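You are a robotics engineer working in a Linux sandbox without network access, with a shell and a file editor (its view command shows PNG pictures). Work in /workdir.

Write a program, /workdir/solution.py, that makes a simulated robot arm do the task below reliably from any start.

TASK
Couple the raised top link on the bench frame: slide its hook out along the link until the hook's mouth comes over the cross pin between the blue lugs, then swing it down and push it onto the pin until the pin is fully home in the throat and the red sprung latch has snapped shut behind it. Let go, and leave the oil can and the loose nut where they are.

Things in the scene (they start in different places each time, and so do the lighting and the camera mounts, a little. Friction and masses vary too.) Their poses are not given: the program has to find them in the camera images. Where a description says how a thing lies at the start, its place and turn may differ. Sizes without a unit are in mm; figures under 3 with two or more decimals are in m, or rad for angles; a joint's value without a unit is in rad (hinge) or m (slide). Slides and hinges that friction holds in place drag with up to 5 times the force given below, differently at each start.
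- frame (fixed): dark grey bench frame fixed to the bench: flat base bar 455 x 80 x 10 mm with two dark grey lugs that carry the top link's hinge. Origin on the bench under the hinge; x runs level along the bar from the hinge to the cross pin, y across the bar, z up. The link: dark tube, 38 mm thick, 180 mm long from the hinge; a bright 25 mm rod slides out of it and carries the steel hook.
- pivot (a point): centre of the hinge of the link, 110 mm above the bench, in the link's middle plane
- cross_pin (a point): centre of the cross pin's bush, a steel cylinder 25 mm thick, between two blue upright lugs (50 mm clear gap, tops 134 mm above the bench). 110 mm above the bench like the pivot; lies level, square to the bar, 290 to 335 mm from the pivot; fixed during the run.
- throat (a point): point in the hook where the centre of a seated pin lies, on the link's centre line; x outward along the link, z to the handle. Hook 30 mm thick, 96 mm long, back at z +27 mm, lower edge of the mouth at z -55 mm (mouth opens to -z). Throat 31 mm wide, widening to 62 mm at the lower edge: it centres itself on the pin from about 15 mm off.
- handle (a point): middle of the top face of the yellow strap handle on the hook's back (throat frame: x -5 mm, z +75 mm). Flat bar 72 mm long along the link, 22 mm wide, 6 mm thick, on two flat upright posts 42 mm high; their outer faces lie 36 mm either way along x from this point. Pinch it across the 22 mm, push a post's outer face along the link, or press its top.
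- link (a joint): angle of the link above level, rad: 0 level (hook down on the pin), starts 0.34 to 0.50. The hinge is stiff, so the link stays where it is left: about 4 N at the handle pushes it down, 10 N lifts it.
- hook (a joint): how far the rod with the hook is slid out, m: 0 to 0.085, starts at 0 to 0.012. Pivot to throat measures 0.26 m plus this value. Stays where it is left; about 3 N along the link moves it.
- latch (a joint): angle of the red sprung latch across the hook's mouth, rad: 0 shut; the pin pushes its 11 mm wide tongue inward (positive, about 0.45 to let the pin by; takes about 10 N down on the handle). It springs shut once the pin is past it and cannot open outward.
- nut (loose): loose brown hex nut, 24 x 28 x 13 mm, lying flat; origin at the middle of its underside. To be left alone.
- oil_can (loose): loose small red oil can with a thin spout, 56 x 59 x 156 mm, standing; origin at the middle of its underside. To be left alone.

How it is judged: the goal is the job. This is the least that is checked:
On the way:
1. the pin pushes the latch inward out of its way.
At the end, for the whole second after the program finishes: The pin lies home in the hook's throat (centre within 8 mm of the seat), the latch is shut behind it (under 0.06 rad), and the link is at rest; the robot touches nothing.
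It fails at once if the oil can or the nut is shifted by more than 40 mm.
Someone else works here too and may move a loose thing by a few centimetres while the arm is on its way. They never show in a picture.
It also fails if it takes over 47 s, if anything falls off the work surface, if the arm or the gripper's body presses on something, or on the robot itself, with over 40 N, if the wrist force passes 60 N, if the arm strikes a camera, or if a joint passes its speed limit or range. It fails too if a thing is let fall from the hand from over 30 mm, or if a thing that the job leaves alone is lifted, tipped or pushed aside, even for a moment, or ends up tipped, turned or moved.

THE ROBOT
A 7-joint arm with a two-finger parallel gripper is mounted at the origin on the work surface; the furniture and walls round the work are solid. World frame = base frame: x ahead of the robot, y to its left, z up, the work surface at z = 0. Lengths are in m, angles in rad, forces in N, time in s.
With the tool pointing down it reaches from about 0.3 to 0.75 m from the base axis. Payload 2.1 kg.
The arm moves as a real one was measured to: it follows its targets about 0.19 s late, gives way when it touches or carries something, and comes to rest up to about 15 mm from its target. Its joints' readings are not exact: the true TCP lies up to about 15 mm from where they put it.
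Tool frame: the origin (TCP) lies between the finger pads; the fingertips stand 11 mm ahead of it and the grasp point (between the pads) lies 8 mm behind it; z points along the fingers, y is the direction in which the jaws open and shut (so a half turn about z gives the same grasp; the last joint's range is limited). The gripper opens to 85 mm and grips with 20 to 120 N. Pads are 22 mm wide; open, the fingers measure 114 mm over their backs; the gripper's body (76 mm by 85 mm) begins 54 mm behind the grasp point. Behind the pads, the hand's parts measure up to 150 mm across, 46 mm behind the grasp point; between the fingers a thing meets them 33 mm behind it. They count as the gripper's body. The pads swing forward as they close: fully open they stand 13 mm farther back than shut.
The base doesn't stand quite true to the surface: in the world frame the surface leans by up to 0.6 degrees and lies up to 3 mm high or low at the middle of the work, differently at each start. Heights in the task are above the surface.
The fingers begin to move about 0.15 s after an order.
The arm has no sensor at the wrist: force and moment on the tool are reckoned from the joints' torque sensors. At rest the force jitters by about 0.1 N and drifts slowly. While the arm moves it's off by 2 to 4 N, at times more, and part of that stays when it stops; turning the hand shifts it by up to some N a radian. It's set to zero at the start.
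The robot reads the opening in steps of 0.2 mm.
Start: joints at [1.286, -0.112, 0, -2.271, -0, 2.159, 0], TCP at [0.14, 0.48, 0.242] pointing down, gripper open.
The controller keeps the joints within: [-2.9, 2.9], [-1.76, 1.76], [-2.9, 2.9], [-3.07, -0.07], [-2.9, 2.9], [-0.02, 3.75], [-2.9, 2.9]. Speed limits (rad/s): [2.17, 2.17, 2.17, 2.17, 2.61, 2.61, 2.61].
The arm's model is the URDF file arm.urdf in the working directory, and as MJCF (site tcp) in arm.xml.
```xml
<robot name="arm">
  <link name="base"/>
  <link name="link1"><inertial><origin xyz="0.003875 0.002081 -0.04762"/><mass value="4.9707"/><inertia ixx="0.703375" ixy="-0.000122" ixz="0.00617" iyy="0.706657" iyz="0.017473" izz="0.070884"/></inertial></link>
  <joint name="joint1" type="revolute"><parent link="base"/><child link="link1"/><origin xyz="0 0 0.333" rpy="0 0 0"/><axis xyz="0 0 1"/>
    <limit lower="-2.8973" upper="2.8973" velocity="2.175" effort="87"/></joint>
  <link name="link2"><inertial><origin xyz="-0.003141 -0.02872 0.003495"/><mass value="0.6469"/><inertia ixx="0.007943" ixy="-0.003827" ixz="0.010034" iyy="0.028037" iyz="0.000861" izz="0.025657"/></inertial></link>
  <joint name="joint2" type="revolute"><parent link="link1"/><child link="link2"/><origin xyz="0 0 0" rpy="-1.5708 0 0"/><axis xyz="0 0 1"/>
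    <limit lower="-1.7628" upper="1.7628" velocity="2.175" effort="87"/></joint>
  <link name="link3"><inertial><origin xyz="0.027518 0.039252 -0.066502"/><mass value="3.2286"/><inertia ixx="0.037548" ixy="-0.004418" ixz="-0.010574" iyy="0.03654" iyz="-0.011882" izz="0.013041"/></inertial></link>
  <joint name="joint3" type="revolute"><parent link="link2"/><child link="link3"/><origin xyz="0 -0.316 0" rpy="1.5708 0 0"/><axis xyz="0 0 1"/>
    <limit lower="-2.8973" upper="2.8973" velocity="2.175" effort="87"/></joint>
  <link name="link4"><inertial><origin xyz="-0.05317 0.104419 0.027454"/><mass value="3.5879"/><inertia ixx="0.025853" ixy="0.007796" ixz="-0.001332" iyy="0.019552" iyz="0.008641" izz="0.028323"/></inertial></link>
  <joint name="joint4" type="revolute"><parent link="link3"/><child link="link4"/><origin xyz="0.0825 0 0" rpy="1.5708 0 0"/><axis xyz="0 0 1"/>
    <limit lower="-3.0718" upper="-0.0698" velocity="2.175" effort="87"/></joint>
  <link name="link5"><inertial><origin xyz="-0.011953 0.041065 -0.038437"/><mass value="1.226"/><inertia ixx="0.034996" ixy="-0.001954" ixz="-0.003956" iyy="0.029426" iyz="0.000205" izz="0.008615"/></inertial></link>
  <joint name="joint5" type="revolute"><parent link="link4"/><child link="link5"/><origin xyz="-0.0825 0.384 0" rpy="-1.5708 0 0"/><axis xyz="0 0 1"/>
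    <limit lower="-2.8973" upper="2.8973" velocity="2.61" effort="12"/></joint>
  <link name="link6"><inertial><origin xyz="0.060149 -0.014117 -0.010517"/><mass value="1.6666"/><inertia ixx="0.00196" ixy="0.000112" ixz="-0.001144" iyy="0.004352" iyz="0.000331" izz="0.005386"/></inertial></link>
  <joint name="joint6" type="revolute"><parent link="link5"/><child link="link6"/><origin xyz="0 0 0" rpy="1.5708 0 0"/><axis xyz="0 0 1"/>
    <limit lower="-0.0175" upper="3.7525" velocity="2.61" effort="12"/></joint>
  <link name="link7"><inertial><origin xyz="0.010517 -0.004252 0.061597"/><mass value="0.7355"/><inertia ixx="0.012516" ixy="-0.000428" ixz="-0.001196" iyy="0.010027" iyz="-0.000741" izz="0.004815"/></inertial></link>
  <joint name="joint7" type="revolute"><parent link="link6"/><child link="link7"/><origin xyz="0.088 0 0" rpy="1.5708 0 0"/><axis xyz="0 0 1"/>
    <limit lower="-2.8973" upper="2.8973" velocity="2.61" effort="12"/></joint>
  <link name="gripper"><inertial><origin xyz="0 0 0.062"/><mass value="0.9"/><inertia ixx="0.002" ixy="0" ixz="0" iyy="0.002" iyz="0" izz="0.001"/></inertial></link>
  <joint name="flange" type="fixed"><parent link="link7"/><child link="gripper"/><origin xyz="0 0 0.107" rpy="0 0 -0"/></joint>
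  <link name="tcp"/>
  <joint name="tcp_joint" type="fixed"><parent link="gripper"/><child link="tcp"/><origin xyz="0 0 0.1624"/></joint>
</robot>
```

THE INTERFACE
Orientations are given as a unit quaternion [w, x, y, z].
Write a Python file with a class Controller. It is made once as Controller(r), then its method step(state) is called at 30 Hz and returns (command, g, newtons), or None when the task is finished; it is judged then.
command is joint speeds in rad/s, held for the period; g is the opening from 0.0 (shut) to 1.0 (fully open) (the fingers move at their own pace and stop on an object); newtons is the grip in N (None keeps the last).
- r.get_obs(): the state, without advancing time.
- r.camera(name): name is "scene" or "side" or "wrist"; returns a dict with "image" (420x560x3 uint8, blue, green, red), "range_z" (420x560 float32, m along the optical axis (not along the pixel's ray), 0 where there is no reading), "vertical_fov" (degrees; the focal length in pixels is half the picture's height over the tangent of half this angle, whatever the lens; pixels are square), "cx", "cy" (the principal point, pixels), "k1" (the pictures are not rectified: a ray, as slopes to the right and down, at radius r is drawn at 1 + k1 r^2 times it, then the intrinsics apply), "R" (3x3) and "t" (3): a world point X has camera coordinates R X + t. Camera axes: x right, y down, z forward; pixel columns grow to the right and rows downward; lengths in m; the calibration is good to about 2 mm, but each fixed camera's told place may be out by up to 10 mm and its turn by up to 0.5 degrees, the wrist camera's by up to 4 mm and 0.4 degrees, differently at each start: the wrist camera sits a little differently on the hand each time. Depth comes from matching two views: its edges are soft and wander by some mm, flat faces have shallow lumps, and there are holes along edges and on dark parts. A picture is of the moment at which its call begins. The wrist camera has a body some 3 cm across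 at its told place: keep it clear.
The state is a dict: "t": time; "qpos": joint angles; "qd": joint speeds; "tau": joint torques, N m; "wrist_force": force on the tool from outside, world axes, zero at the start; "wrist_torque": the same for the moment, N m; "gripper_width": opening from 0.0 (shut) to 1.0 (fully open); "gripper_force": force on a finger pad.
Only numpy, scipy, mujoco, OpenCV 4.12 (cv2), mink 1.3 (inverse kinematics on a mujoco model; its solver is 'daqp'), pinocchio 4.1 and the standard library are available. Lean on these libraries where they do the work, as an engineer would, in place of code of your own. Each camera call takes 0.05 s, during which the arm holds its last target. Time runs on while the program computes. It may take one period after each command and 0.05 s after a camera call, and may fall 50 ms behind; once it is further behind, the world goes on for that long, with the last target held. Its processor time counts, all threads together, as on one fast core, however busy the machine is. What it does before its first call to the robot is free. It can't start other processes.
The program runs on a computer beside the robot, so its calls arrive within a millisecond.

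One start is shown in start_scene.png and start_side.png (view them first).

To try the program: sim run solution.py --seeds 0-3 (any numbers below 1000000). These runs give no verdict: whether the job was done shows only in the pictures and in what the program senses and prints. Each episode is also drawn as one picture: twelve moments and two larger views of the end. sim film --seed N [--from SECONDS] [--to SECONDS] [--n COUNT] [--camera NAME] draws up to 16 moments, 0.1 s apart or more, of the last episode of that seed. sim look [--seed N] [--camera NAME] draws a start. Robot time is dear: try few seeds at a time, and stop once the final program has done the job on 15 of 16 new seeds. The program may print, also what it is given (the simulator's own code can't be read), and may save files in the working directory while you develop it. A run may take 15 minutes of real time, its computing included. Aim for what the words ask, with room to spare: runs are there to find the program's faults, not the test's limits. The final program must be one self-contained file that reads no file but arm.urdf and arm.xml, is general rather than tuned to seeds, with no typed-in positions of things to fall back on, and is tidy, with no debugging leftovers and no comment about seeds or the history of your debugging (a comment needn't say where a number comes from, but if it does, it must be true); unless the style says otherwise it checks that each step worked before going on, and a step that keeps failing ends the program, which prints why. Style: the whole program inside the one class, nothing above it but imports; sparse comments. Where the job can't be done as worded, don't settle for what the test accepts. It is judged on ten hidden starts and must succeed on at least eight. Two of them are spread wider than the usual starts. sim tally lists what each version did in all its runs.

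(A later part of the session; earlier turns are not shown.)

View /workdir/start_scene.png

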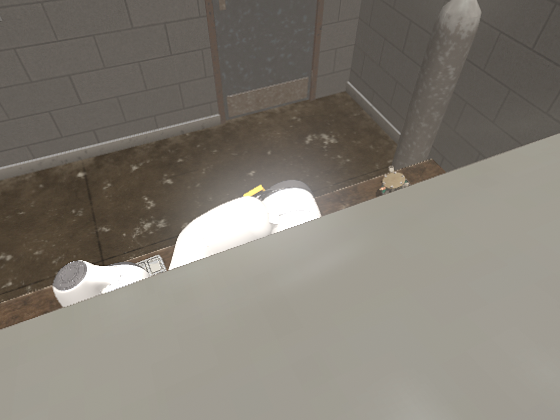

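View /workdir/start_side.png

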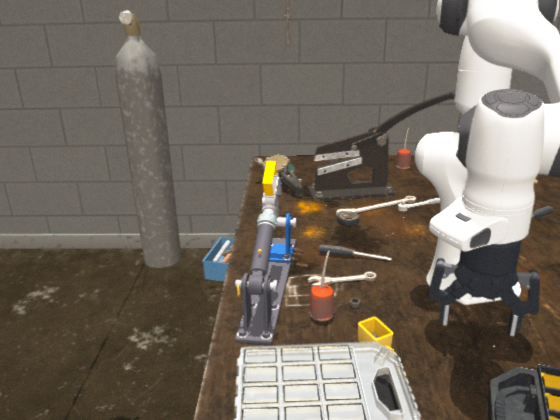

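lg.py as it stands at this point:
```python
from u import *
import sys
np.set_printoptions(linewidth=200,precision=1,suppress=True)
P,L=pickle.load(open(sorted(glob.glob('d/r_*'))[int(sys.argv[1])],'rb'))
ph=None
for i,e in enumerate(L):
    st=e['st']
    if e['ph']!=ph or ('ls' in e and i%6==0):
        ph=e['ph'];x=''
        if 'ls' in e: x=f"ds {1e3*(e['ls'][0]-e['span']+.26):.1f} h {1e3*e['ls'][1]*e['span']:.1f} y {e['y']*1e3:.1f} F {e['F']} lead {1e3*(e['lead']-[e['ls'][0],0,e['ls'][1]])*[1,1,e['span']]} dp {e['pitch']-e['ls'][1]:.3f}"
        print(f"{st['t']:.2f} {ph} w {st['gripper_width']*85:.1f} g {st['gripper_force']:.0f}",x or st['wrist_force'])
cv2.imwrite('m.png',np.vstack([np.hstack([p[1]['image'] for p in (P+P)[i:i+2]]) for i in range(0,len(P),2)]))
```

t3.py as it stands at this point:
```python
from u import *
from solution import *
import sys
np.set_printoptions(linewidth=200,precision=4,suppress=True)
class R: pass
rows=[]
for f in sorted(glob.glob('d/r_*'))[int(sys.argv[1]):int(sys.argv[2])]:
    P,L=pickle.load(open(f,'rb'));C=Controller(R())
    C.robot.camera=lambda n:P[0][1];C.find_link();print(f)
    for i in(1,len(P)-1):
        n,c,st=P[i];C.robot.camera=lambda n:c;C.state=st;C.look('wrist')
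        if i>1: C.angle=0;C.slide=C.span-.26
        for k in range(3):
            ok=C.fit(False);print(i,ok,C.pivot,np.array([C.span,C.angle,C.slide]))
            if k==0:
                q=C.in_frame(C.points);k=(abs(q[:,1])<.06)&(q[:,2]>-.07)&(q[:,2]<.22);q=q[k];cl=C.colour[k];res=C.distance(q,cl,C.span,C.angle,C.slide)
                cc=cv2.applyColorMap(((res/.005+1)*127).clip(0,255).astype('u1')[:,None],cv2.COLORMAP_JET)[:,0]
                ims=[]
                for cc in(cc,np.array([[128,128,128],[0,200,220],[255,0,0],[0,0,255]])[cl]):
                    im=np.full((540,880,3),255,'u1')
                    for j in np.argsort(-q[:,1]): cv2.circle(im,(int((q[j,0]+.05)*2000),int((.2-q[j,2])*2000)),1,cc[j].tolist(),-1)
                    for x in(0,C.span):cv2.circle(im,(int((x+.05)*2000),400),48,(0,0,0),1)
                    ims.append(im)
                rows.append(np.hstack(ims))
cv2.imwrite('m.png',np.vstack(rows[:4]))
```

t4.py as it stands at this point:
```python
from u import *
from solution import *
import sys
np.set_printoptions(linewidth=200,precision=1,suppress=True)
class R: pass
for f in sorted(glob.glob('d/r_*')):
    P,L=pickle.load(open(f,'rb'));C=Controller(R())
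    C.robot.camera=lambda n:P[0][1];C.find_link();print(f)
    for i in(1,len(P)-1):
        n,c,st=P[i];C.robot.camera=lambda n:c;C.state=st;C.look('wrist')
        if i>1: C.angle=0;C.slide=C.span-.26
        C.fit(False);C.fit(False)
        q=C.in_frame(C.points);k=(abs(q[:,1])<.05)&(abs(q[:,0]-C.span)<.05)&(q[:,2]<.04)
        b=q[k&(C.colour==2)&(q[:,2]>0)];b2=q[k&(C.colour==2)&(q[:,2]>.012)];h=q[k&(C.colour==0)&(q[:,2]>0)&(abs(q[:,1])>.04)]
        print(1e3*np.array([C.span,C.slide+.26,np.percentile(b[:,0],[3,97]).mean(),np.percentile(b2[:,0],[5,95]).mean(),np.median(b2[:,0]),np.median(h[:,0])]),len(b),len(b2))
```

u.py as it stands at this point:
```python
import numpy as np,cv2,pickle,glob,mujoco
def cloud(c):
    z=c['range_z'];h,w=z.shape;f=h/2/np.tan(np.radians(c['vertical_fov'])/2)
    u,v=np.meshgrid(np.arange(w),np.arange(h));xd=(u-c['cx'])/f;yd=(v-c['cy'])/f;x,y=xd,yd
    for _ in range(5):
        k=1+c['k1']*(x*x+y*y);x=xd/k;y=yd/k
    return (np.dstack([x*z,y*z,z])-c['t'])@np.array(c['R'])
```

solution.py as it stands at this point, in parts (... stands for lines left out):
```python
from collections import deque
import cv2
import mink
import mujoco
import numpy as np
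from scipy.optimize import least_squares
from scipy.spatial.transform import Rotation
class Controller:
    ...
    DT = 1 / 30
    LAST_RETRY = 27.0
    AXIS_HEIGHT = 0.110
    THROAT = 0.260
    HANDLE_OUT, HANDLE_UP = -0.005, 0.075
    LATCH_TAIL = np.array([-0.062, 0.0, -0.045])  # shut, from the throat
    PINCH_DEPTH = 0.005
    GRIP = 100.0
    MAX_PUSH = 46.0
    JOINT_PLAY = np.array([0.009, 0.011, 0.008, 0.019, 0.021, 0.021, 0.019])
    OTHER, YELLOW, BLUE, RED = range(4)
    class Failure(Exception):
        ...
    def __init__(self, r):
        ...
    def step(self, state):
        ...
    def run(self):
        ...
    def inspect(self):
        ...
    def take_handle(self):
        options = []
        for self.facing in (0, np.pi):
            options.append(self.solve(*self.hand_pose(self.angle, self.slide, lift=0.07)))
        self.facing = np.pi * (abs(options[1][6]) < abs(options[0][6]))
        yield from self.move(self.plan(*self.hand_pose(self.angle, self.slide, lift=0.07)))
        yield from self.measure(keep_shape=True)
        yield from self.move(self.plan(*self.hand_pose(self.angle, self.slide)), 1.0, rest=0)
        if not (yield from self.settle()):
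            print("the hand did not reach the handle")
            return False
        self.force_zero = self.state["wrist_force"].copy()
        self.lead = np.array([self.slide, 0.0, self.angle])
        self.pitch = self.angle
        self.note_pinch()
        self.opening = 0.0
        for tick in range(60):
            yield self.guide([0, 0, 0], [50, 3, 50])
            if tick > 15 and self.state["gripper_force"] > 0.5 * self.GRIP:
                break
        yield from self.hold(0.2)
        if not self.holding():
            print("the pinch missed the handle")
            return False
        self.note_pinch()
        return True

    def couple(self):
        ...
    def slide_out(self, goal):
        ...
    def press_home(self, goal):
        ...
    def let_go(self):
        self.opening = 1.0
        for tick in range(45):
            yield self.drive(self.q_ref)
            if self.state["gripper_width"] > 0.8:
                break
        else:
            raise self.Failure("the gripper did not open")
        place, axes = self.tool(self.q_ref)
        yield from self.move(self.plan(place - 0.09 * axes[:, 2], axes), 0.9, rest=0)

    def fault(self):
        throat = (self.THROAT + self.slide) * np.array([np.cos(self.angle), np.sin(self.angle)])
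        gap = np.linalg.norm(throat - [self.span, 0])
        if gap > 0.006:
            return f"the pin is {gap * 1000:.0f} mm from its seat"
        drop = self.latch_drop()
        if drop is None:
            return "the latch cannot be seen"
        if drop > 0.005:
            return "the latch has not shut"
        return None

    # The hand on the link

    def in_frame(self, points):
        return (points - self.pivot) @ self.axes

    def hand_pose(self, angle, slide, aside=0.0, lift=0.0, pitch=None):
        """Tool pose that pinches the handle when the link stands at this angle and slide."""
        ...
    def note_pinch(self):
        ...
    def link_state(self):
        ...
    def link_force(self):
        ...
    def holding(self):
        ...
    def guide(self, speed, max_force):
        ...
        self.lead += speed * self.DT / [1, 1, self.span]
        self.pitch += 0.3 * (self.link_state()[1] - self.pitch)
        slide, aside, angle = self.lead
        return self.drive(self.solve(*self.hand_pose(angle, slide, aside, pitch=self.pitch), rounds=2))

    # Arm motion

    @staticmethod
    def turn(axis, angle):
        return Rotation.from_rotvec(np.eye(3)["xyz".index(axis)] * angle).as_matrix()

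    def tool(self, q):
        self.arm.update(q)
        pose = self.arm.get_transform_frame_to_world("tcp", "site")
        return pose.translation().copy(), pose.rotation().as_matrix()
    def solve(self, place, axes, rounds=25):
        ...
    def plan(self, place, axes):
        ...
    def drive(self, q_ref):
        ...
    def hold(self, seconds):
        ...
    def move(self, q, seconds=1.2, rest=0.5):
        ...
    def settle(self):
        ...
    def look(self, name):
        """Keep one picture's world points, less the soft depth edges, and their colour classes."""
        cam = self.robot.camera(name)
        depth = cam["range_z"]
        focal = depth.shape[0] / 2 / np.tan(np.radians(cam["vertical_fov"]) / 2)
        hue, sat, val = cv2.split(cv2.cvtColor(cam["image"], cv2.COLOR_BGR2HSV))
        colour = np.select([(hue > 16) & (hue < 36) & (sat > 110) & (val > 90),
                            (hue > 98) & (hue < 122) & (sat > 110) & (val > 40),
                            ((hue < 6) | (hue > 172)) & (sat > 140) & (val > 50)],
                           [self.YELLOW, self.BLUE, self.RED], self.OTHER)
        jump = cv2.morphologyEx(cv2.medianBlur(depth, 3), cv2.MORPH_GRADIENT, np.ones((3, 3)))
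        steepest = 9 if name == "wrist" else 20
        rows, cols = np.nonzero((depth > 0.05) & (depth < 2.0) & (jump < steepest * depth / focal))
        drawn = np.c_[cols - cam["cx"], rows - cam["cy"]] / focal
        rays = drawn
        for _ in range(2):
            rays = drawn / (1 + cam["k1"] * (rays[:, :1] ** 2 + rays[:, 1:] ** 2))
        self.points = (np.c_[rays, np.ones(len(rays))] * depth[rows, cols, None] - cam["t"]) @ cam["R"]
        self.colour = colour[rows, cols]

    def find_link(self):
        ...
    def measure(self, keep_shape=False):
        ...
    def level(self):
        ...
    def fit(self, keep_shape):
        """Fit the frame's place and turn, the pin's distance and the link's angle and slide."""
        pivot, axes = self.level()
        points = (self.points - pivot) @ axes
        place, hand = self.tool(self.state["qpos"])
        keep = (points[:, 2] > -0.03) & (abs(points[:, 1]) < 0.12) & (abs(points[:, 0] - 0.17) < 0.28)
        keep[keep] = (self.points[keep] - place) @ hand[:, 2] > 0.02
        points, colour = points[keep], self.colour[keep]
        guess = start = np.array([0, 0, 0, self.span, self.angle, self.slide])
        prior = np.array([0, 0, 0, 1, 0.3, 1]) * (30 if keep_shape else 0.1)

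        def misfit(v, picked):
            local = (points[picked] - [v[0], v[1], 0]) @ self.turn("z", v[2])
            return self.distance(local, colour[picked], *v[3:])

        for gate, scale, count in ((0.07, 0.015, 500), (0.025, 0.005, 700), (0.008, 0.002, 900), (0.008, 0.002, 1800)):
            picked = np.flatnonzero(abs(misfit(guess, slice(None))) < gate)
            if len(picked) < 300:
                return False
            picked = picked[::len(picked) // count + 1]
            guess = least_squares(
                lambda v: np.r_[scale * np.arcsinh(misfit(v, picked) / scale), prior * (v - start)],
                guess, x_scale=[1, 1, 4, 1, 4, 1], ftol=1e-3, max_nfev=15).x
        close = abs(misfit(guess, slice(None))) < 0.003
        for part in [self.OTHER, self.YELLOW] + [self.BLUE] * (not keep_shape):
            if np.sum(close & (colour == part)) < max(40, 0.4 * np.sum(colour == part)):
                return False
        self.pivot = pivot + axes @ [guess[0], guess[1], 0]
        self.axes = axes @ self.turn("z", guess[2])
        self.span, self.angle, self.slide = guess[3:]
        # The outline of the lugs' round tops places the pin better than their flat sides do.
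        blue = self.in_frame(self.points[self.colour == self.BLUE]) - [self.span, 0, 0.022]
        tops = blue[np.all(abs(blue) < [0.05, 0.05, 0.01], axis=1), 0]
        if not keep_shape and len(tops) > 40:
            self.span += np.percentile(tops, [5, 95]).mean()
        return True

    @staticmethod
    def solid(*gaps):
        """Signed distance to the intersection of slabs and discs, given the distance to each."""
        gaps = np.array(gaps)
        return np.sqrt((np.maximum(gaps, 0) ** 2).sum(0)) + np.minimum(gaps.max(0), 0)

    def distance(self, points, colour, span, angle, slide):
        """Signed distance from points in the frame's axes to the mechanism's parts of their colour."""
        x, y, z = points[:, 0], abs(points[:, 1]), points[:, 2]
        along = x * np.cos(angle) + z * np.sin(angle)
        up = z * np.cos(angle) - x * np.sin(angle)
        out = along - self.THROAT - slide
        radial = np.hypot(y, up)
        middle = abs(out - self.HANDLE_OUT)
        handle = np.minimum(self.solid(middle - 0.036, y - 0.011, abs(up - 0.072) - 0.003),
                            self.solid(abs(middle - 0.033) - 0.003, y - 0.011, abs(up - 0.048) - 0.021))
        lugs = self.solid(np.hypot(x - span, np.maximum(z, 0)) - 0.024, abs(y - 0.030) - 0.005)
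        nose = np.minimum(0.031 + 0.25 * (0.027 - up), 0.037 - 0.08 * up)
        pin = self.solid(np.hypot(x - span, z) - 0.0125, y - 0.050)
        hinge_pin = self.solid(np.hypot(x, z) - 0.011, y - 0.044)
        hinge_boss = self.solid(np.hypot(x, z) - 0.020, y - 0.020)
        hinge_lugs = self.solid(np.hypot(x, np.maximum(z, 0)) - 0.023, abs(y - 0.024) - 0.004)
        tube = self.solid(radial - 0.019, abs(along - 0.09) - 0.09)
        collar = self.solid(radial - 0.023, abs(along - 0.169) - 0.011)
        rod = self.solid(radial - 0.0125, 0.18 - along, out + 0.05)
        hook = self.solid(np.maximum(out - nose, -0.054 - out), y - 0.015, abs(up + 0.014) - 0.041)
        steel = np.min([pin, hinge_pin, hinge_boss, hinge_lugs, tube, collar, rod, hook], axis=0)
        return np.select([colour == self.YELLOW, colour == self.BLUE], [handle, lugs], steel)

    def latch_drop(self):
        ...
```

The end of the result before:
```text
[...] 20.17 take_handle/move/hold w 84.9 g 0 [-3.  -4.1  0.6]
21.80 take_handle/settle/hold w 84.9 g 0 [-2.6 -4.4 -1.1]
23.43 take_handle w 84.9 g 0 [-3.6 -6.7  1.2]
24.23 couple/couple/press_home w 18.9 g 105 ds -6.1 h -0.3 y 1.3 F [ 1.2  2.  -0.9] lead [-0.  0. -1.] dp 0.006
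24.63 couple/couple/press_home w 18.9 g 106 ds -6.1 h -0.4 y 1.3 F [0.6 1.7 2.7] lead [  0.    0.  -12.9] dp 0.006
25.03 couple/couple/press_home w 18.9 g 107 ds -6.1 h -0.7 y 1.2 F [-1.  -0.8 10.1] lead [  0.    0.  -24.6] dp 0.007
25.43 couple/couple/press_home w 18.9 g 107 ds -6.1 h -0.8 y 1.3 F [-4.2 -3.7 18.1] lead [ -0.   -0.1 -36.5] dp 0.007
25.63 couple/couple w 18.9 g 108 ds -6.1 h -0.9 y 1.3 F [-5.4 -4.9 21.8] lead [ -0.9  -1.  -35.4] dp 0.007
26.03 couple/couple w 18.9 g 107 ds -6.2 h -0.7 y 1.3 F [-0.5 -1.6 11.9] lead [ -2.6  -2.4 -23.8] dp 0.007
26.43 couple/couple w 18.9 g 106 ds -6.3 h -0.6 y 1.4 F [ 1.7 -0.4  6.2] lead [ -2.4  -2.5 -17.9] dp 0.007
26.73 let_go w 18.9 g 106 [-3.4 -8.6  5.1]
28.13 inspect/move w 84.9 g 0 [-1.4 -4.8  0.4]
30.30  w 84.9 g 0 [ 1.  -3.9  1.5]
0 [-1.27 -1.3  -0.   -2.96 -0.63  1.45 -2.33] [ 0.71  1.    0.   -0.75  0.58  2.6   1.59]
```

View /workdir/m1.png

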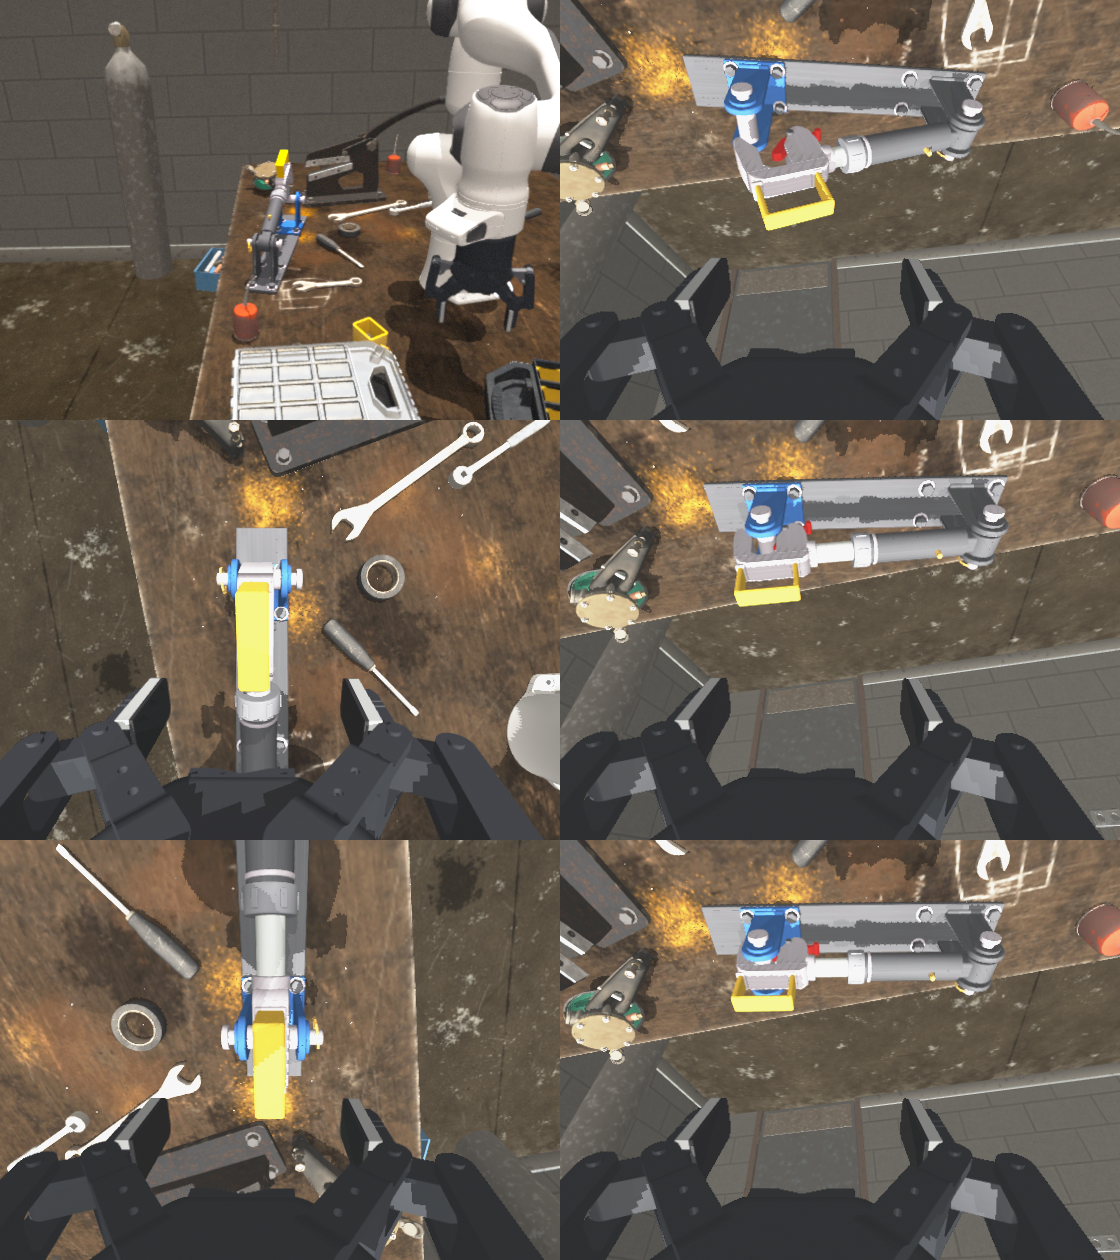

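```bash
cd /workdir; python - <<'E'
s=open('solution.py').read()
a=s.index("    def fault(self):");b=s.index("    # The hand on the link")
s=s[:a]+'''    def fault(self):
        height, offset = self.angle * self.span, self.THROAT + self.slide - self.span
        print(f"throat: {height * 1000:.1f} mm above the pin, {offset * 1000:.1f} mm along the link from it")
        if height > 0.004 or abs(offset) > 0.007:
            return "the pin is not home"
        drop = self.latch_drop()
        if drop is None:
            return "the latch cannot be seen"
        print(f"latch: tail {drop * 1000:.1f} mm below its shut place")
        return "the latch has not shut" if drop > 0.004 else None

'''+s[b:]
s=s.replace('''        for self.facing in (0, np.pi):
''','''        for facing in (0, np.pi):
            self.facing = facing
''')
s=s.replace("for tick in range(45):","for _ in range(45):")
open('solution.py','w').write(s)
E
sim run solution.py --seeds 100-105
```

```text
seed 100: ran (22.3 s, 1.43 s of it while the program computed)
  peaks (forces smoothed over 0.04 s; joint_speed as a share of its limit): {'wrist_N': 26.19, 'joint_speed': 0.64}
  printed:
    throat: -0.8 mm above the pin, -5.7 mm along the link from it
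    latch: tail -1.8 mm below its shut place
    coupled
seed 101: ran (20.26 s, 0.99 s of it while the program computed)
  peaks (forces smoothed over 0.04 s; joint_speed as a share of its limit): {'wrist_N': 25.56, 'joint_speed': 0.65}
  printed:
    throat: 0.3 mm above the pin, -3.3 mm along the link from it
    latch: tail -1.6 mm below its shut place
    coupled
seed 102: ran (21.28 s, 1.22 s of it while the program computed)
  peaks (forces smoothed over 0.04 s; joint_speed as a share of its limit): {'wrist_N': 26.31, 'joint_speed': 0.64}
  printed:
    throat: -0.8 mm above the pin, -0.6 mm along the link from it
    latch: tail -1.7 mm below its shut place
    coupled
seed 103: ran (38.15 s, 1.52 s of it while the program computed)
  peaks (forces smoothed over 0.04 s; joint_speed as a share of its limit): {'wrist_N': 23.12, 'joint_speed': 0.64}
  printed:
    throat: 0.3 mm above the pin, -1.5 mm along the link from it
    the latch cannot be seen
    throat: 0.5 mm above the pin, 4.7 mm along the link from it
    the latch cannot be seen
    giving up: the latch cannot be seen
seed 104: ran (20.01 s, 0.38 s of it while the program computed)
  peaks (forces smoothed over 0.04 s; joint_speed as a share of its limit): {'wrist_N': 22.64, 'joint_speed': 0.65}
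  printed:
    throat: 0.2 mm above the pin, 1.4 mm along the link from it
    latch: tail 0.3 mm below its shut place
    coupled
seed 105: ran (20.67 s, 0.9 s of it while the program computed)
  peaks (forces smoothed over 0.04 s; joint_speed as a share of its limit): {'wrist_N': 23.72, 'joint_speed': 0.65}
  printed:
    throat: -0.5 mm above the pin, -1.7 mm along the link from it
    latch: tail -1.5 mm below its shut place
    coupled
seed 100 drawn, picture: /workdir/pics/film_16_100.png
seed 101 drawn, picture: /workdir/pics/film_16_101.png
seed 102 drawn, picture: /workdir/pics/film_16_102.png
seed 103 drawn, picture: /workdir/pics/film_16_103.png
seed 104 drawn, picture: /workdir/pics/film_16_104.png
seed 105 drawn, picture: /workdir/pics/film_16_105.png
6 run
```

View /workdir/pics/film_16_103.png

```bash
cd /workdir; python mkdev.py; sim run dev.py --seeds 103; python lg.py -1 >l3; python t3.py -1 99; cp m.png m2.png; python t4.py | tail -12
```

View /workdir/m2.png

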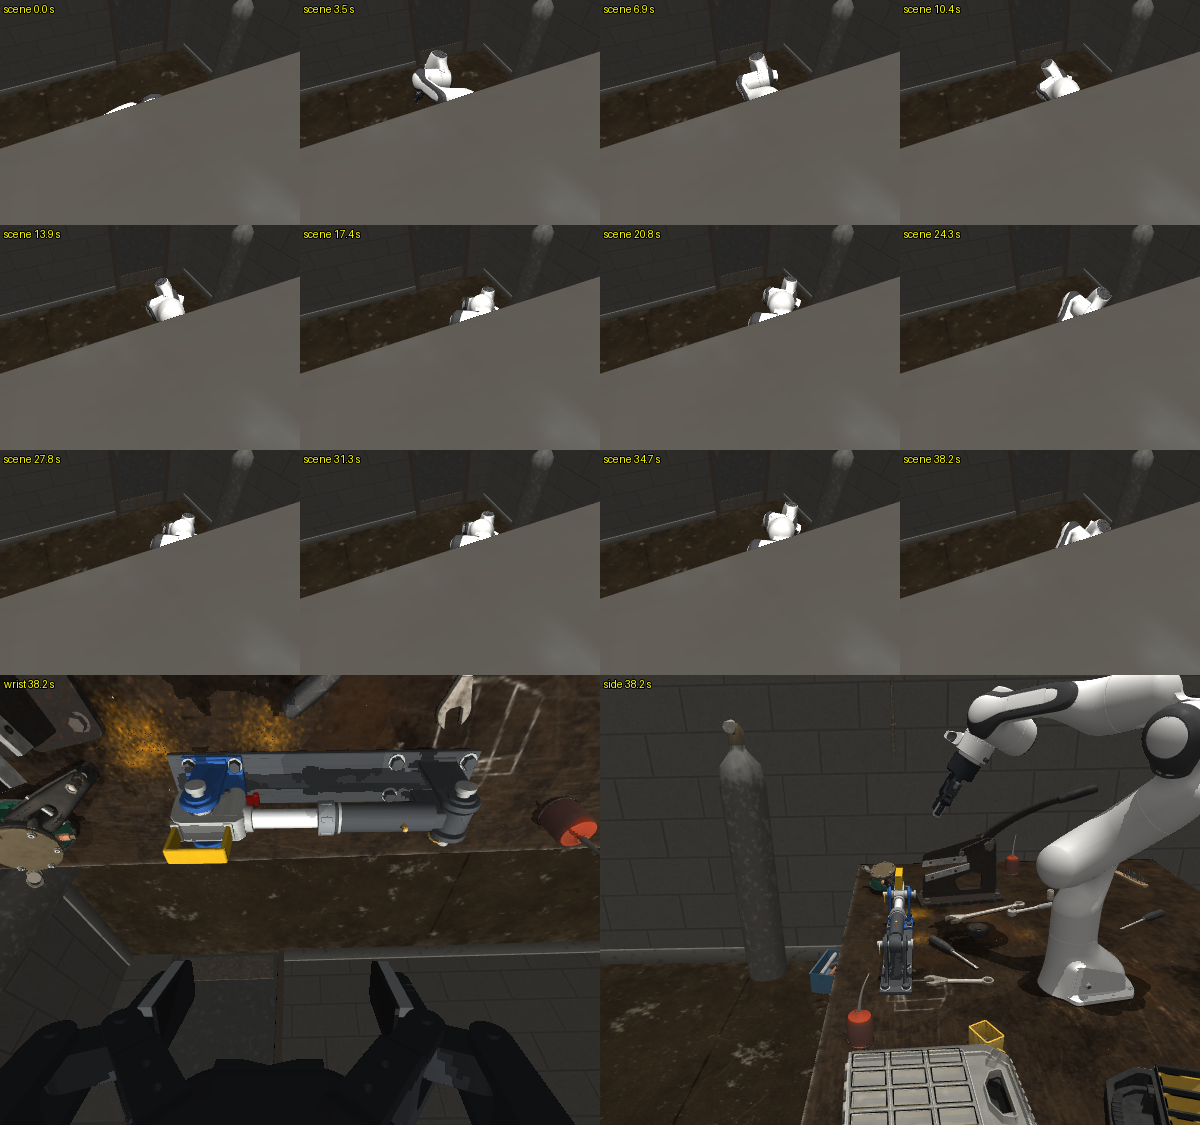

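```text
seed 103: ran (36.26 s, 0.19 s of it while the program computed)
  peaks (forces smoothed over 0.04 s; joint_speed as a share of its limit): {'wrist_N': 23.19, 'joint_speed': 0.64}
  printed:
    rough [0.4314 0.0062 0.11  ] -1.642 0.32
      t 3.7 [ 0.4237 -0.0417  0.1067] -1.595 [-0.0007  0.0309] [-0.74 -0.98 -0.   -2.73  0.4   2.16 -0.82] shape [0.3271 0.4475 0.0071] latch -0.00018116222574090027 gap [-60.  146.4]
      t 6.9 [ 0.4276 -0.0433  0.1114] -1.583 [-0.0122  0.0262] [-0.25 -0.38  0.   -2.34 -0.52  2.02  1.56] shape [0.3271 0.4476 0.0072] latch None gap [-59.9 146.4]
      t 22.2 [ 0.4217 -0.0418  0.1048] -1.595 [0.003  0.0307] [-0.85 -0.83 -0.   -2.64  0.48  2.16 -1.04] shape [0.327  0.0012 0.0661] latch None gap [-0.9  0.4]
    throat: 0.4 mm above the pin, -0.9 mm along the link from it
    the latch cannot be seen
      t 25.0 [ 0.4211 -0.044   0.1043] -1.59 [-0.0042  0.0287] [-0.7   0.    0.   -2.11 -0.03  2.14  0.91] shape [0.327  0.0012 0.066 ] latch None gap [-1.   0.4]
      t 34.9 [ 0.4217 -0.0419  0.1048] -1.594 [0.0033 0.0306] [-0.86 -0.85 -0.   -2.66  0.47  2.16 -1.04] shape [0.3262 0.0013 0.0695] latch None gap [3.3 0.4]
    throat: 0.4 mm above the pin, 3.3 mm along the link from it
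    the latch cannot be seen
    giving up: the latch cannot be seen
seed 103 drawn, picture: /workdir/pics/film_17_103.png
1 run
d/r_1799217111.65.pkl
1 True [ 0.4237 -0.0417  0.1067] [0.3271 0.4475 0.0071]
1 True [ 0.4236 -0.0418  0.1068] [0.3271 0.4473 0.0071]
1 True [ 0.4236 -0.0418  0.1068] [0.3271 0.4473 0.0071]
5 True [ 0.4217 -0.0419  0.1048] [0.3262 0.0013 0.0695]
5 True [ 0.4217 -0.0419  0.1048] [0.3262 0.0013 0.0687]
5 True [ 0.4217 -0.0419  0.1048] [0.3262 0.0013 0.0687]
d/r_1799216609.55.pkl
[316.4 271.  317.  316.4 315.  316.6] 560 334
[315.5 315.9 315.3 315.5 315.  313.9] 522 364
d/r_1799216750.24.pkl
[290.1 259.3 290.3 290.1 288.7 290.4] 421 210
[290.7 288.9 289.6 290.7 288.8 291.1] 402 247
d/r_1799216835.50.pkl
[331.  266.3 332.4 331.  330.  332. ] 612 364
[332.4 331.4 332.4 332.4 331.8 332.2] 526 345
d/r_1799217111.65.pkl
[327.1 267.1 327.1 327.1 325.6 325.3] 604 401
[326.2 328.7 325.6 326.2 326.4 325.8] 217 173
```

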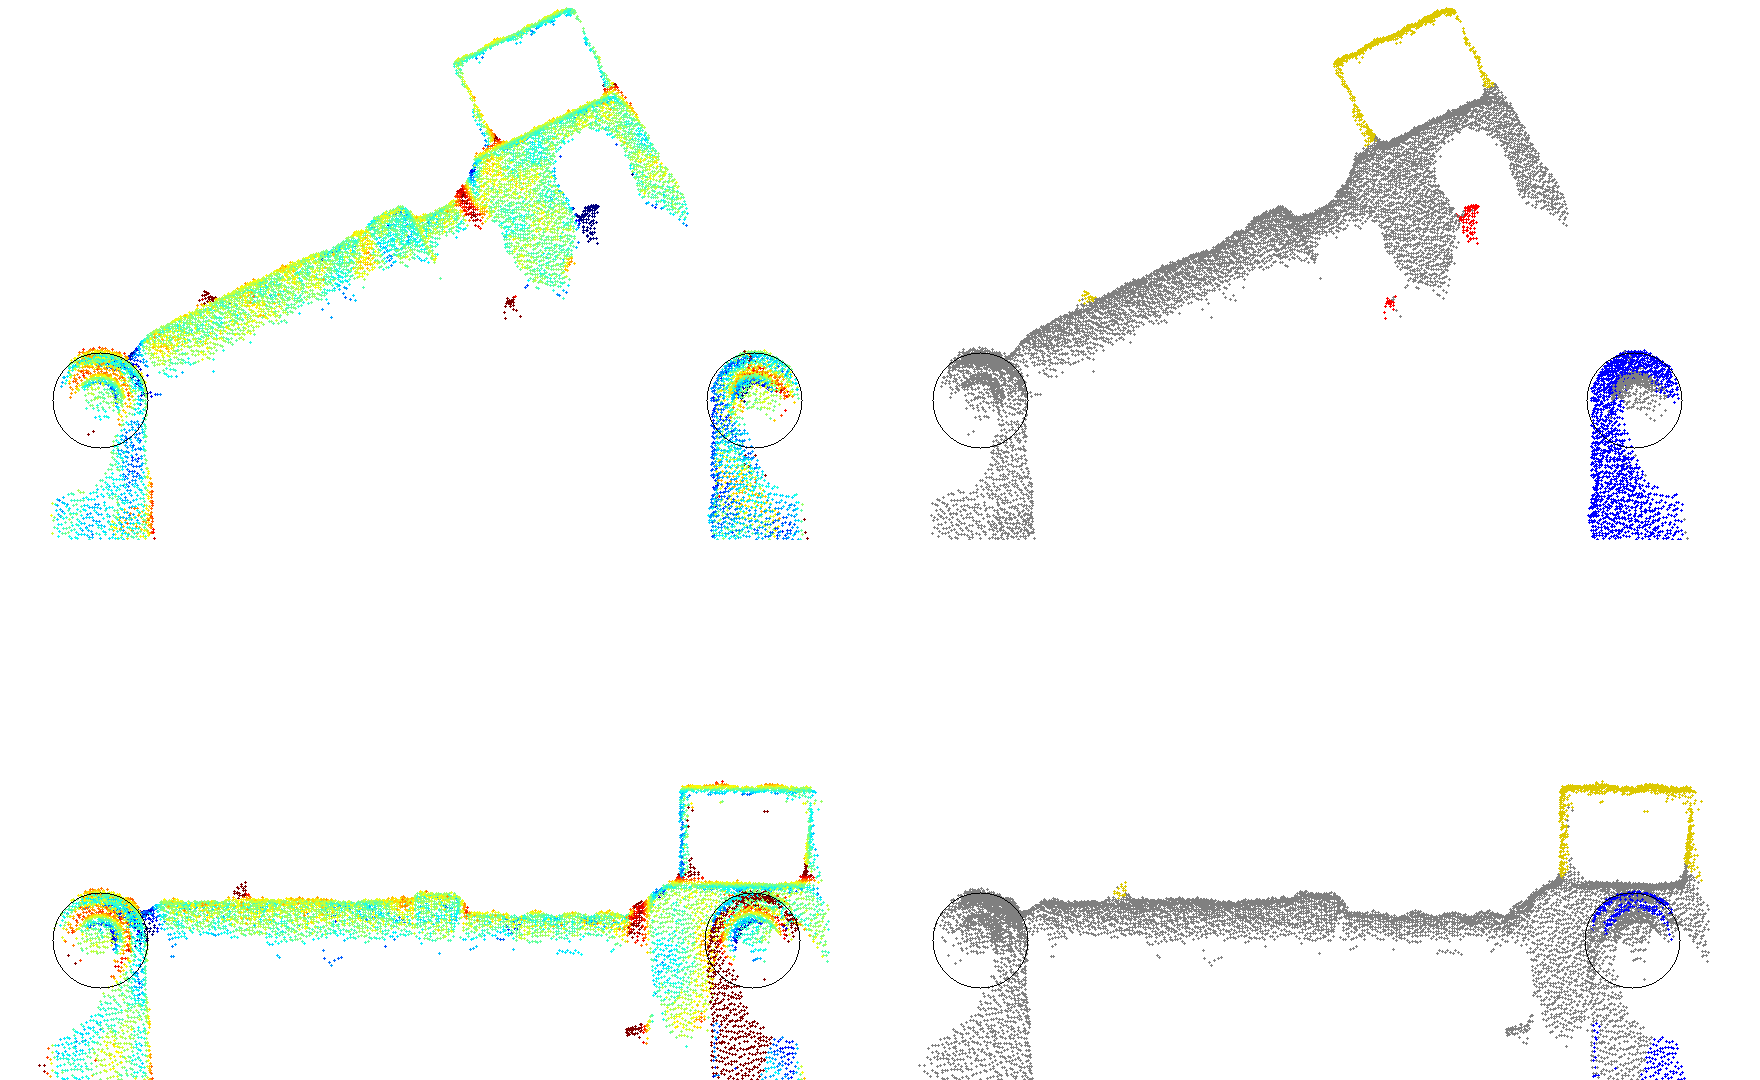

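```bash
cd /workdir; cat > t6.py <<'E'
from u import *
ims=[]
for f in sorted(glob.glob('d/r_*')):
    P,L=pickle.load(open(f,'rb'));im=P[-1][1]['image'];ims.append(im)
    h=cv2.cvtColor(im,cv2.COLOR_BGR2HSV);r=h[40:200,100:330].reshape(-1,3)
    for nm,k in(('red',((r[:,0]<5)|(r[:,0]>172))&(r[:,1]>80)),('blue',(r[:,0]>98)&(r[:,0]<122)&(r[:,1]>60))):
        print(nm,k.sum(),np.percentile(r[k],[10,50,90],axis=0).T.tolist())
cv2.imwrite('m.png',np.hstack([ims[-1],ims[-2]]))
E
python t6.py
```

View /workdir/m.png

```text
red 150 [[0.0, 1.0, 4.0], [124.8, 183.0, 184.0], [142.8, 162.0, 167.1]]
blue 2330 [[107.0, 108.0, 109.0], [121.0, 150.0, 158.0], [131.0, 142.0, 229.0]]
red 134 [[1.0, 1.0, 2.0], [107.6, 152.0, 156.0], [184.0, 205.0, 212.7]]
blue 2127 [[108.0, 109.0, 109.40000000000009], [100.0, 120.0, 130.0], [148.60000000000002, 155.0, 223.0]]
red 146 [[0.0, 1.0, 4.0], [110.5, 184.0, 188.0], [140.0, 164.0, 180.0]]
blue 2233 [[108.0, 109.0, 109.0], [126.0, 151.0, 157.0], [129.0, 148.0, 230.0]]
red 132 [[0.0, 1.0, 1.0], [114.5, 183.0, 184.0], [162.0, 176.0, 179.9]]
blue 2121 [[105.0, 108.0, 108.0], [123.0, 145.0, 152.0], [139.0, 149.0, 242.0]]
red 144 [[0.0, 0.0, 1.0], [120.3, 172.0, 176.0], [171.0, 202.0, 213.10000000000005]]
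blue 2250 [[105.0, 107.0, 108.0], [126.0, 149.0, 156.0], [148.0, 163.0, 239.10000000000014]]
red 148 [[0.0, 1.0, 1.3000000000000114], [131.8, 189.0, 190.0], [168.0, 215.5, 227.0]]
blue 1998 [[104.0, 108.0, 108.0], [127.0, 149.0, 155.0], [134.0, 152.0, 244.29999999999995]]
red 176 [[0.0, 1.0, 176.5], [133.0, 194.0, 195.0], [168.5, 208.0, 218.0]]
blue 2252 [[108.0, 108.0, 109.0], [138.10000000000002, 153.0, 159.0], [130.0, 138.0, 212.0]]
red 121 [[0.0, 0.0, 0.0], [95.0, 113.0, 119.0], [180.0, 201.0, 209.0]]
blue 2137 [[103.0, 110.0, 111.0], [96.0, 110.0, 130.0], [152.0, 172.0, 247.0]]
```

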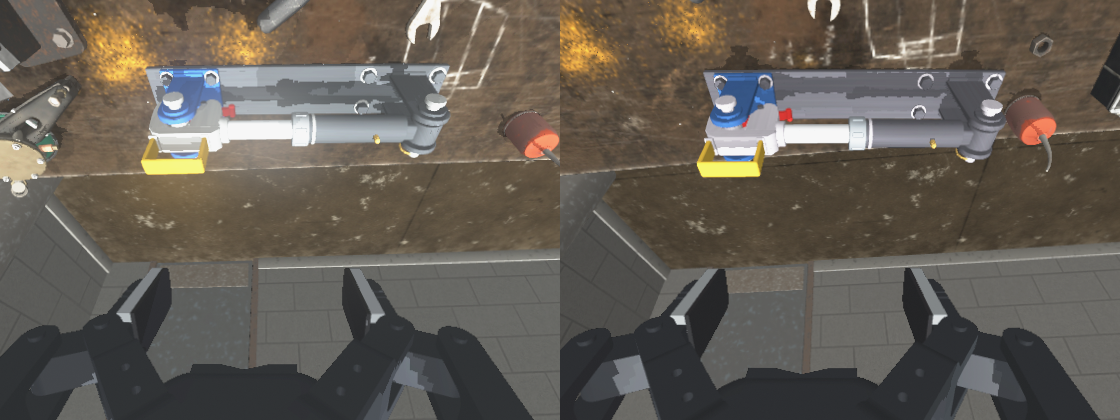

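```bash
cd /workdir; python - <<'E'
s=open('solution.py').read()
a=s.index("        colour = np.select([(hue > 16)");b=s.index("        jump = ")
s=s[:a]+'''        chroma = sat / 255 * val  # unlike saturation, not washed out by glare
        colour = np.select([(hue > 16) & (hue < 36) & (chroma > 60),
                            (hue > 98) & (hue < 122) & (chroma > 42),
                            ((hue < 6) | (hue > 172)) & (chroma > 45)],
                           [self.YELLOW, self.BLUE, self.RED], self.OTHER)
'''+s[b:]
s=s.replace('''        hook = self.solid(np.max''','''        neck = self.solid(radial - 0.017, abs(out + 0.057) - 0.006)
        hook = self.solid(np.max''').replace("collar, rod, hook]","collar, rod, neck, hook]")
open('solution.py','w').write(s)
E
cat > t7.py <<'E'
from u import *
from solution import *
np.set_printoptions(linewidth=200,precision=4,suppress=True)
class R: pass
for f in sorted(glob.glob('d/r_*')):
    P,L=pickle.load(open(f,'rb'));
    for glare in (0,.3,-.4):
        def G(c):
            c=dict(c);im=c['image'].astype(float);c['image']=(im+glare*(255-im) if glare>=0 else im*(1+glare)).astype('u1');return c
        C=Controller(R())
        C.robot.camera=lambda n:G(P[0][1]);C.find_link();o=[]
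        for i in(1,2,len(P)-1):
            n,c,st=P[i];C.robot.camera=lambda n:G(c);C.state=st;C.look('wrist')
            if i>2: C.angle=0;C.slide=C.span-.26
            ok=C.fit(i==2);d=C.latch_drop();o+=[ok,np.array([C.span,C.angle,C.slide]),d and round(d*1e3,1)]
        print(glare,*o,round(1e3*(.26+C.slide-C.span),1))
E
python t7.py
```

```text
0 True [0.3224 0.4564 0.0057] -1.4 True [0.3224 0.4564 0.0058] None True [ 0.3236 -0.0014  0.0663] -0.1 2.6
0.3 True [0.3225 0.4562 0.0055] -1.4 True [0.3225 0.4563 0.0055] None True [ 0.3237 -0.0014  0.0663] -0.1 2.7
-0.4 True [0.3224 0.4563 0.0054] -1.4 True [0.3225 0.4565 0.0055] None True [ 0.3236 -0.0015  0.0663] -0.2 2.7
0 True [0.3007 0.4043 0.0045] -1.3 True [0.3007 0.4045 0.0045] None True [ 0.3015 -0.002   0.0454] 0.1 3.9
0.3 True [0.3008 0.4036 0.005 ] -1.4 True [0.3008 0.4039 0.005 ] None True [ 0.3014 -0.0019  0.0453] 0.1 3.9
-0.4 True [0.3007 0.4039 0.0053] -1.3 True [0.3007 0.404  0.0053] None True [ 0.302  -0.002   0.0455] 0.1 3.6
0 True [0.3134 0.3493 0.0012] -1.0 True [0.3135 0.3499 0.0014] None True [ 0.3141 -0.0009  0.0586] -0.3 4.5
0.3 True [0.3134 0.3494 0.0008] -0.9 True [0.3134 0.3501 0.0009] None True [ 0.3144 -0.001   0.0593] -0.4 4.9
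-0.4 True [0.3135 0.3496 0.0008] -0.9 True [0.3136 0.3503 0.001 ] None True [ 0.3144 -0.0005  0.0589] -0.2 4.5
0 True [0.2897 0.3631 0.0069] -0.5 True [0.2897 0.3631 0.0069] None True [ 0.2919 -0.0045  0.0346] -1.2 2.7
0.3 True [0.2896 0.3632 0.0062] -0.5 True [0.2896 0.3634 0.0062] None True [ 0.2917 -0.0048  0.034 ] -1.3 2.3
-0.4 True [0.2895 0.3634 0.0062] -0.5 True [0.2895 0.3636 0.0062] None True [ 0.2917 -0.0045  0.0341] -1.2 2.4
0 True [0.3163 0.3718 0.0108] 0.2 True [0.3163 0.3722 0.0109] None True [0.3155 0.0019 0.0614] -1.2 5.9
0.3 True [0.3163 0.3722 0.0114] 0.3 True [0.3163 0.3725 0.0114] None True [0.3159 0.0019 0.0573] -1.2 1.4
-0.4 True [0.3163 0.3722 0.0115] 0.3 True [0.3163 0.3724 0.0115] None True [0.3157 0.0019 0.061 ] -1.2 5.4
0 True [ 0.2898  0.346  -0.0008] -0.7 True [ 0.2898  0.3461 -0.0008] None True [ 0.2907 -0.0026  0.0291] -0.6 -1.6
0.3 True [ 0.29    0.3458 -0.0005] -0.6 True [ 0.29    0.3458 -0.0005] None True [ 0.2905 -0.0026  0.0289] -0.5 -1.7
-0.4 True [0.2906 0.3448 0.0001] -0.6 True [0.2906 0.3449 0.0002] None True [ 0.2905 -0.0029  0.0292] -0.6 -1.3
0 True [0.3312 0.3925 0.0071] 0.2 True [0.3313 0.3932 0.0072] None True [ 0.3328 -0.0011  0.0715] 0.4 -1.2
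0.3 True [0.331  0.3926 0.007 ] 0.2 True [0.331  0.3934 0.0071] None True [ 0.3328 -0.0012  0.0717] 0.4 -1.1
-0.4 True [0.3311 0.3926 0.0066] 0.2 True [0.3311 0.3934 0.0067] None True [ 0.3326 -0.0009  0.0721] 0.5 -0.6
0 True [0.3273 0.4468 0.008 ] -0.3 True [0.3273 0.447  0.008 ] None True [0.3271 0.0013 0.0704] -0.0 3.3
0.3 True [0.327  0.4474 0.0081] -0.3 True [0.3271 0.4476 0.0081] None True [0.3275 0.0016 0.0717] 0.0 4.1
-0.4 True [0.3272 0.4474 0.0086] -0.2 True [0.3272 0.4476 0.0086] None True [0.3258 0.0014 0.0708] -0.1 5.0
```

```bash
cd /workdir; python - <<'E'
s=open('solution.py').read()
a=s.index("        # The outline of the lugs'");b=s.index("    @staticmethod\n    def solid")
s=s[:a]+'''        if not keep_shape:
            # Outlines place the lugs' tops and the handle along the link better than their flat sides do.
            self.span += self.outline_shift(self.BLUE, 0.0, [self.span, 0, 0.022])
            self.slide += self.outline_shift(
                self.YELLOW, self.angle, [self.THROAT + self.slide + self.HANDLE_OUT, 0, self.HANDLE_UP])
        return True

    def outline_shift(self, colour, angle, expected):
        part = self.in_frame(self.points[self.colour == colour]) @ self.turn("y", -angle) - expected
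        along = part[np.all(abs(part) < [0.05, 0.05, 0.01], axis=1), 0]
        shift = np.percentile(along, [3, 97]).mean() if len(along) > 40 else 0.0
        return np.clip(shift, -0.008, 0.008)

'''+s[b:]
open('solution.py','w').write(s)
E
python t7.py
```

```text
0 True [0.3224 0.4564 0.007 ] -1.4 True [0.3224 0.4562 0.007 ] None True [ 0.3237 -0.0014  0.0652] -0.1 1.5
0.3 True [0.3224 0.4562 0.007 ] -1.4 True [0.3224 0.456  0.007 ] None True [ 0.3238 -0.0014  0.0652] -0.1 1.5
-0.4 True [0.3224 0.4563 0.007 ] -1.4 True [0.3224 0.4561 0.007 ] None True [ 0.3236 -0.0015  0.0651] -0.2 1.5
0 True [0.3008 0.4043 0.0059] -1.3 True [0.3008 0.4044 0.0059] None True [ 0.3018 -0.002   0.0429] 0.1 1.1
0.3 True [0.3009 0.4036 0.006 ] -1.4 True [0.3009 0.4038 0.006 ] None True [ 0.3018 -0.0019  0.0427] 0.1 0.9
-0.4 True [0.3008 0.4039 0.006 ] -1.3 True [0.3008 0.404  0.0059] None True [ 0.3022 -0.002   0.0429] 0.1 0.7
0 True [0.3133 0.3493 0.0032] -1.0 True [0.3133 0.3496 0.0032] None True [ 0.3142 -0.0009  0.0563] -0.3 2.0
0.3 True [0.3132 0.3494 0.0031] -0.9 True [0.3133 0.3496 0.0032] None True [ 0.3145 -0.001   0.0565] -0.4 2.0
-0.4 True [0.3134 0.3496 0.0033] -0.9 True [0.3134 0.3498 0.0033] None True [ 0.3146 -0.0005  0.0565] -0.2 1.9
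0 True [0.2897 0.3631 0.0075] -0.5 True [0.2897 0.363  0.0075] None True [ 0.2918 -0.0045  0.0327] -1.2 0.9
0.3 True [0.2896 0.3632 0.0074] -0.5 True [0.2896 0.3632 0.0074] None True [ 0.2916 -0.0049  0.0324] -1.3 0.8
-0.4 True [0.2894 0.3634 0.0073] -0.5 True [0.2895 0.3634 0.0073] None True [ 0.2918 -0.0044  0.0327] -1.2 0.9
0 True [0.3163 0.3718 0.0125] 0.2 True [0.3164 0.3718 0.0125] None True [0.3157 0.0019 0.0589] -1.2 3.3
0.3 True [0.3164 0.3722 0.0126] 0.3 True [0.3164 0.3722 0.0126] None True [0.316  0.0019 0.0593] -1.2 3.3
-0.4 True [0.3163 0.3722 0.0125] 0.3 True [0.3163 0.3722 0.0125] None True [0.3157 0.0019 0.059 ] -1.2 3.4
0 True [0.2903 0.346  0.001 ] -0.7 True [0.2903 0.3456 0.001 ] None True [ 0.2907 -0.0026  0.0271] -0.6 -3.6
0.3 True [0.2905 0.3458 0.0012] -0.6 True [0.2905 0.3454 0.0012] None True [ 0.2905 -0.0026  0.0269] -0.5 -3.6
-0.4 True [0.2911 0.3448 0.0016] -0.6 True [0.2911 0.3446 0.0015] None True [ 0.2905 -0.0029  0.0273] -0.6 -3.2
0 True [0.3317 0.3925 0.0099] 0.2 True [0.3317 0.3927 0.0098] None True [ 0.3332 -0.0011  0.0696] 0.4 -3.6
0.3 True [0.3315 0.3926 0.0097] 0.2 True [0.3315 0.3929 0.0096] None True [ 0.3332 -0.0012  0.0696] 0.4 -3.6
-0.4 True [0.3315 0.3926 0.0097] 0.2 True [0.3316 0.3928 0.0097] None True [ 0.3331 -0.0009  0.0695] 0.5 -3.6
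0 True [0.3277 0.4468 0.0101] -0.3 True [0.3277 0.4468 0.0101] None True [0.327  0.0013 0.0682] -0.0 1.2
0.3 True [0.3275 0.4474 0.0099] -0.3 True [0.3275 0.4475 0.0099] None True [0.3275 0.0016 0.0687] 0.0 1.2
-0.4 True [0.3275 0.4474 0.01  ] -0.2 True [0.3275 0.4475 0.01  ] None True [0.3267 0.0014 0.0683] -0.1 1.6
```

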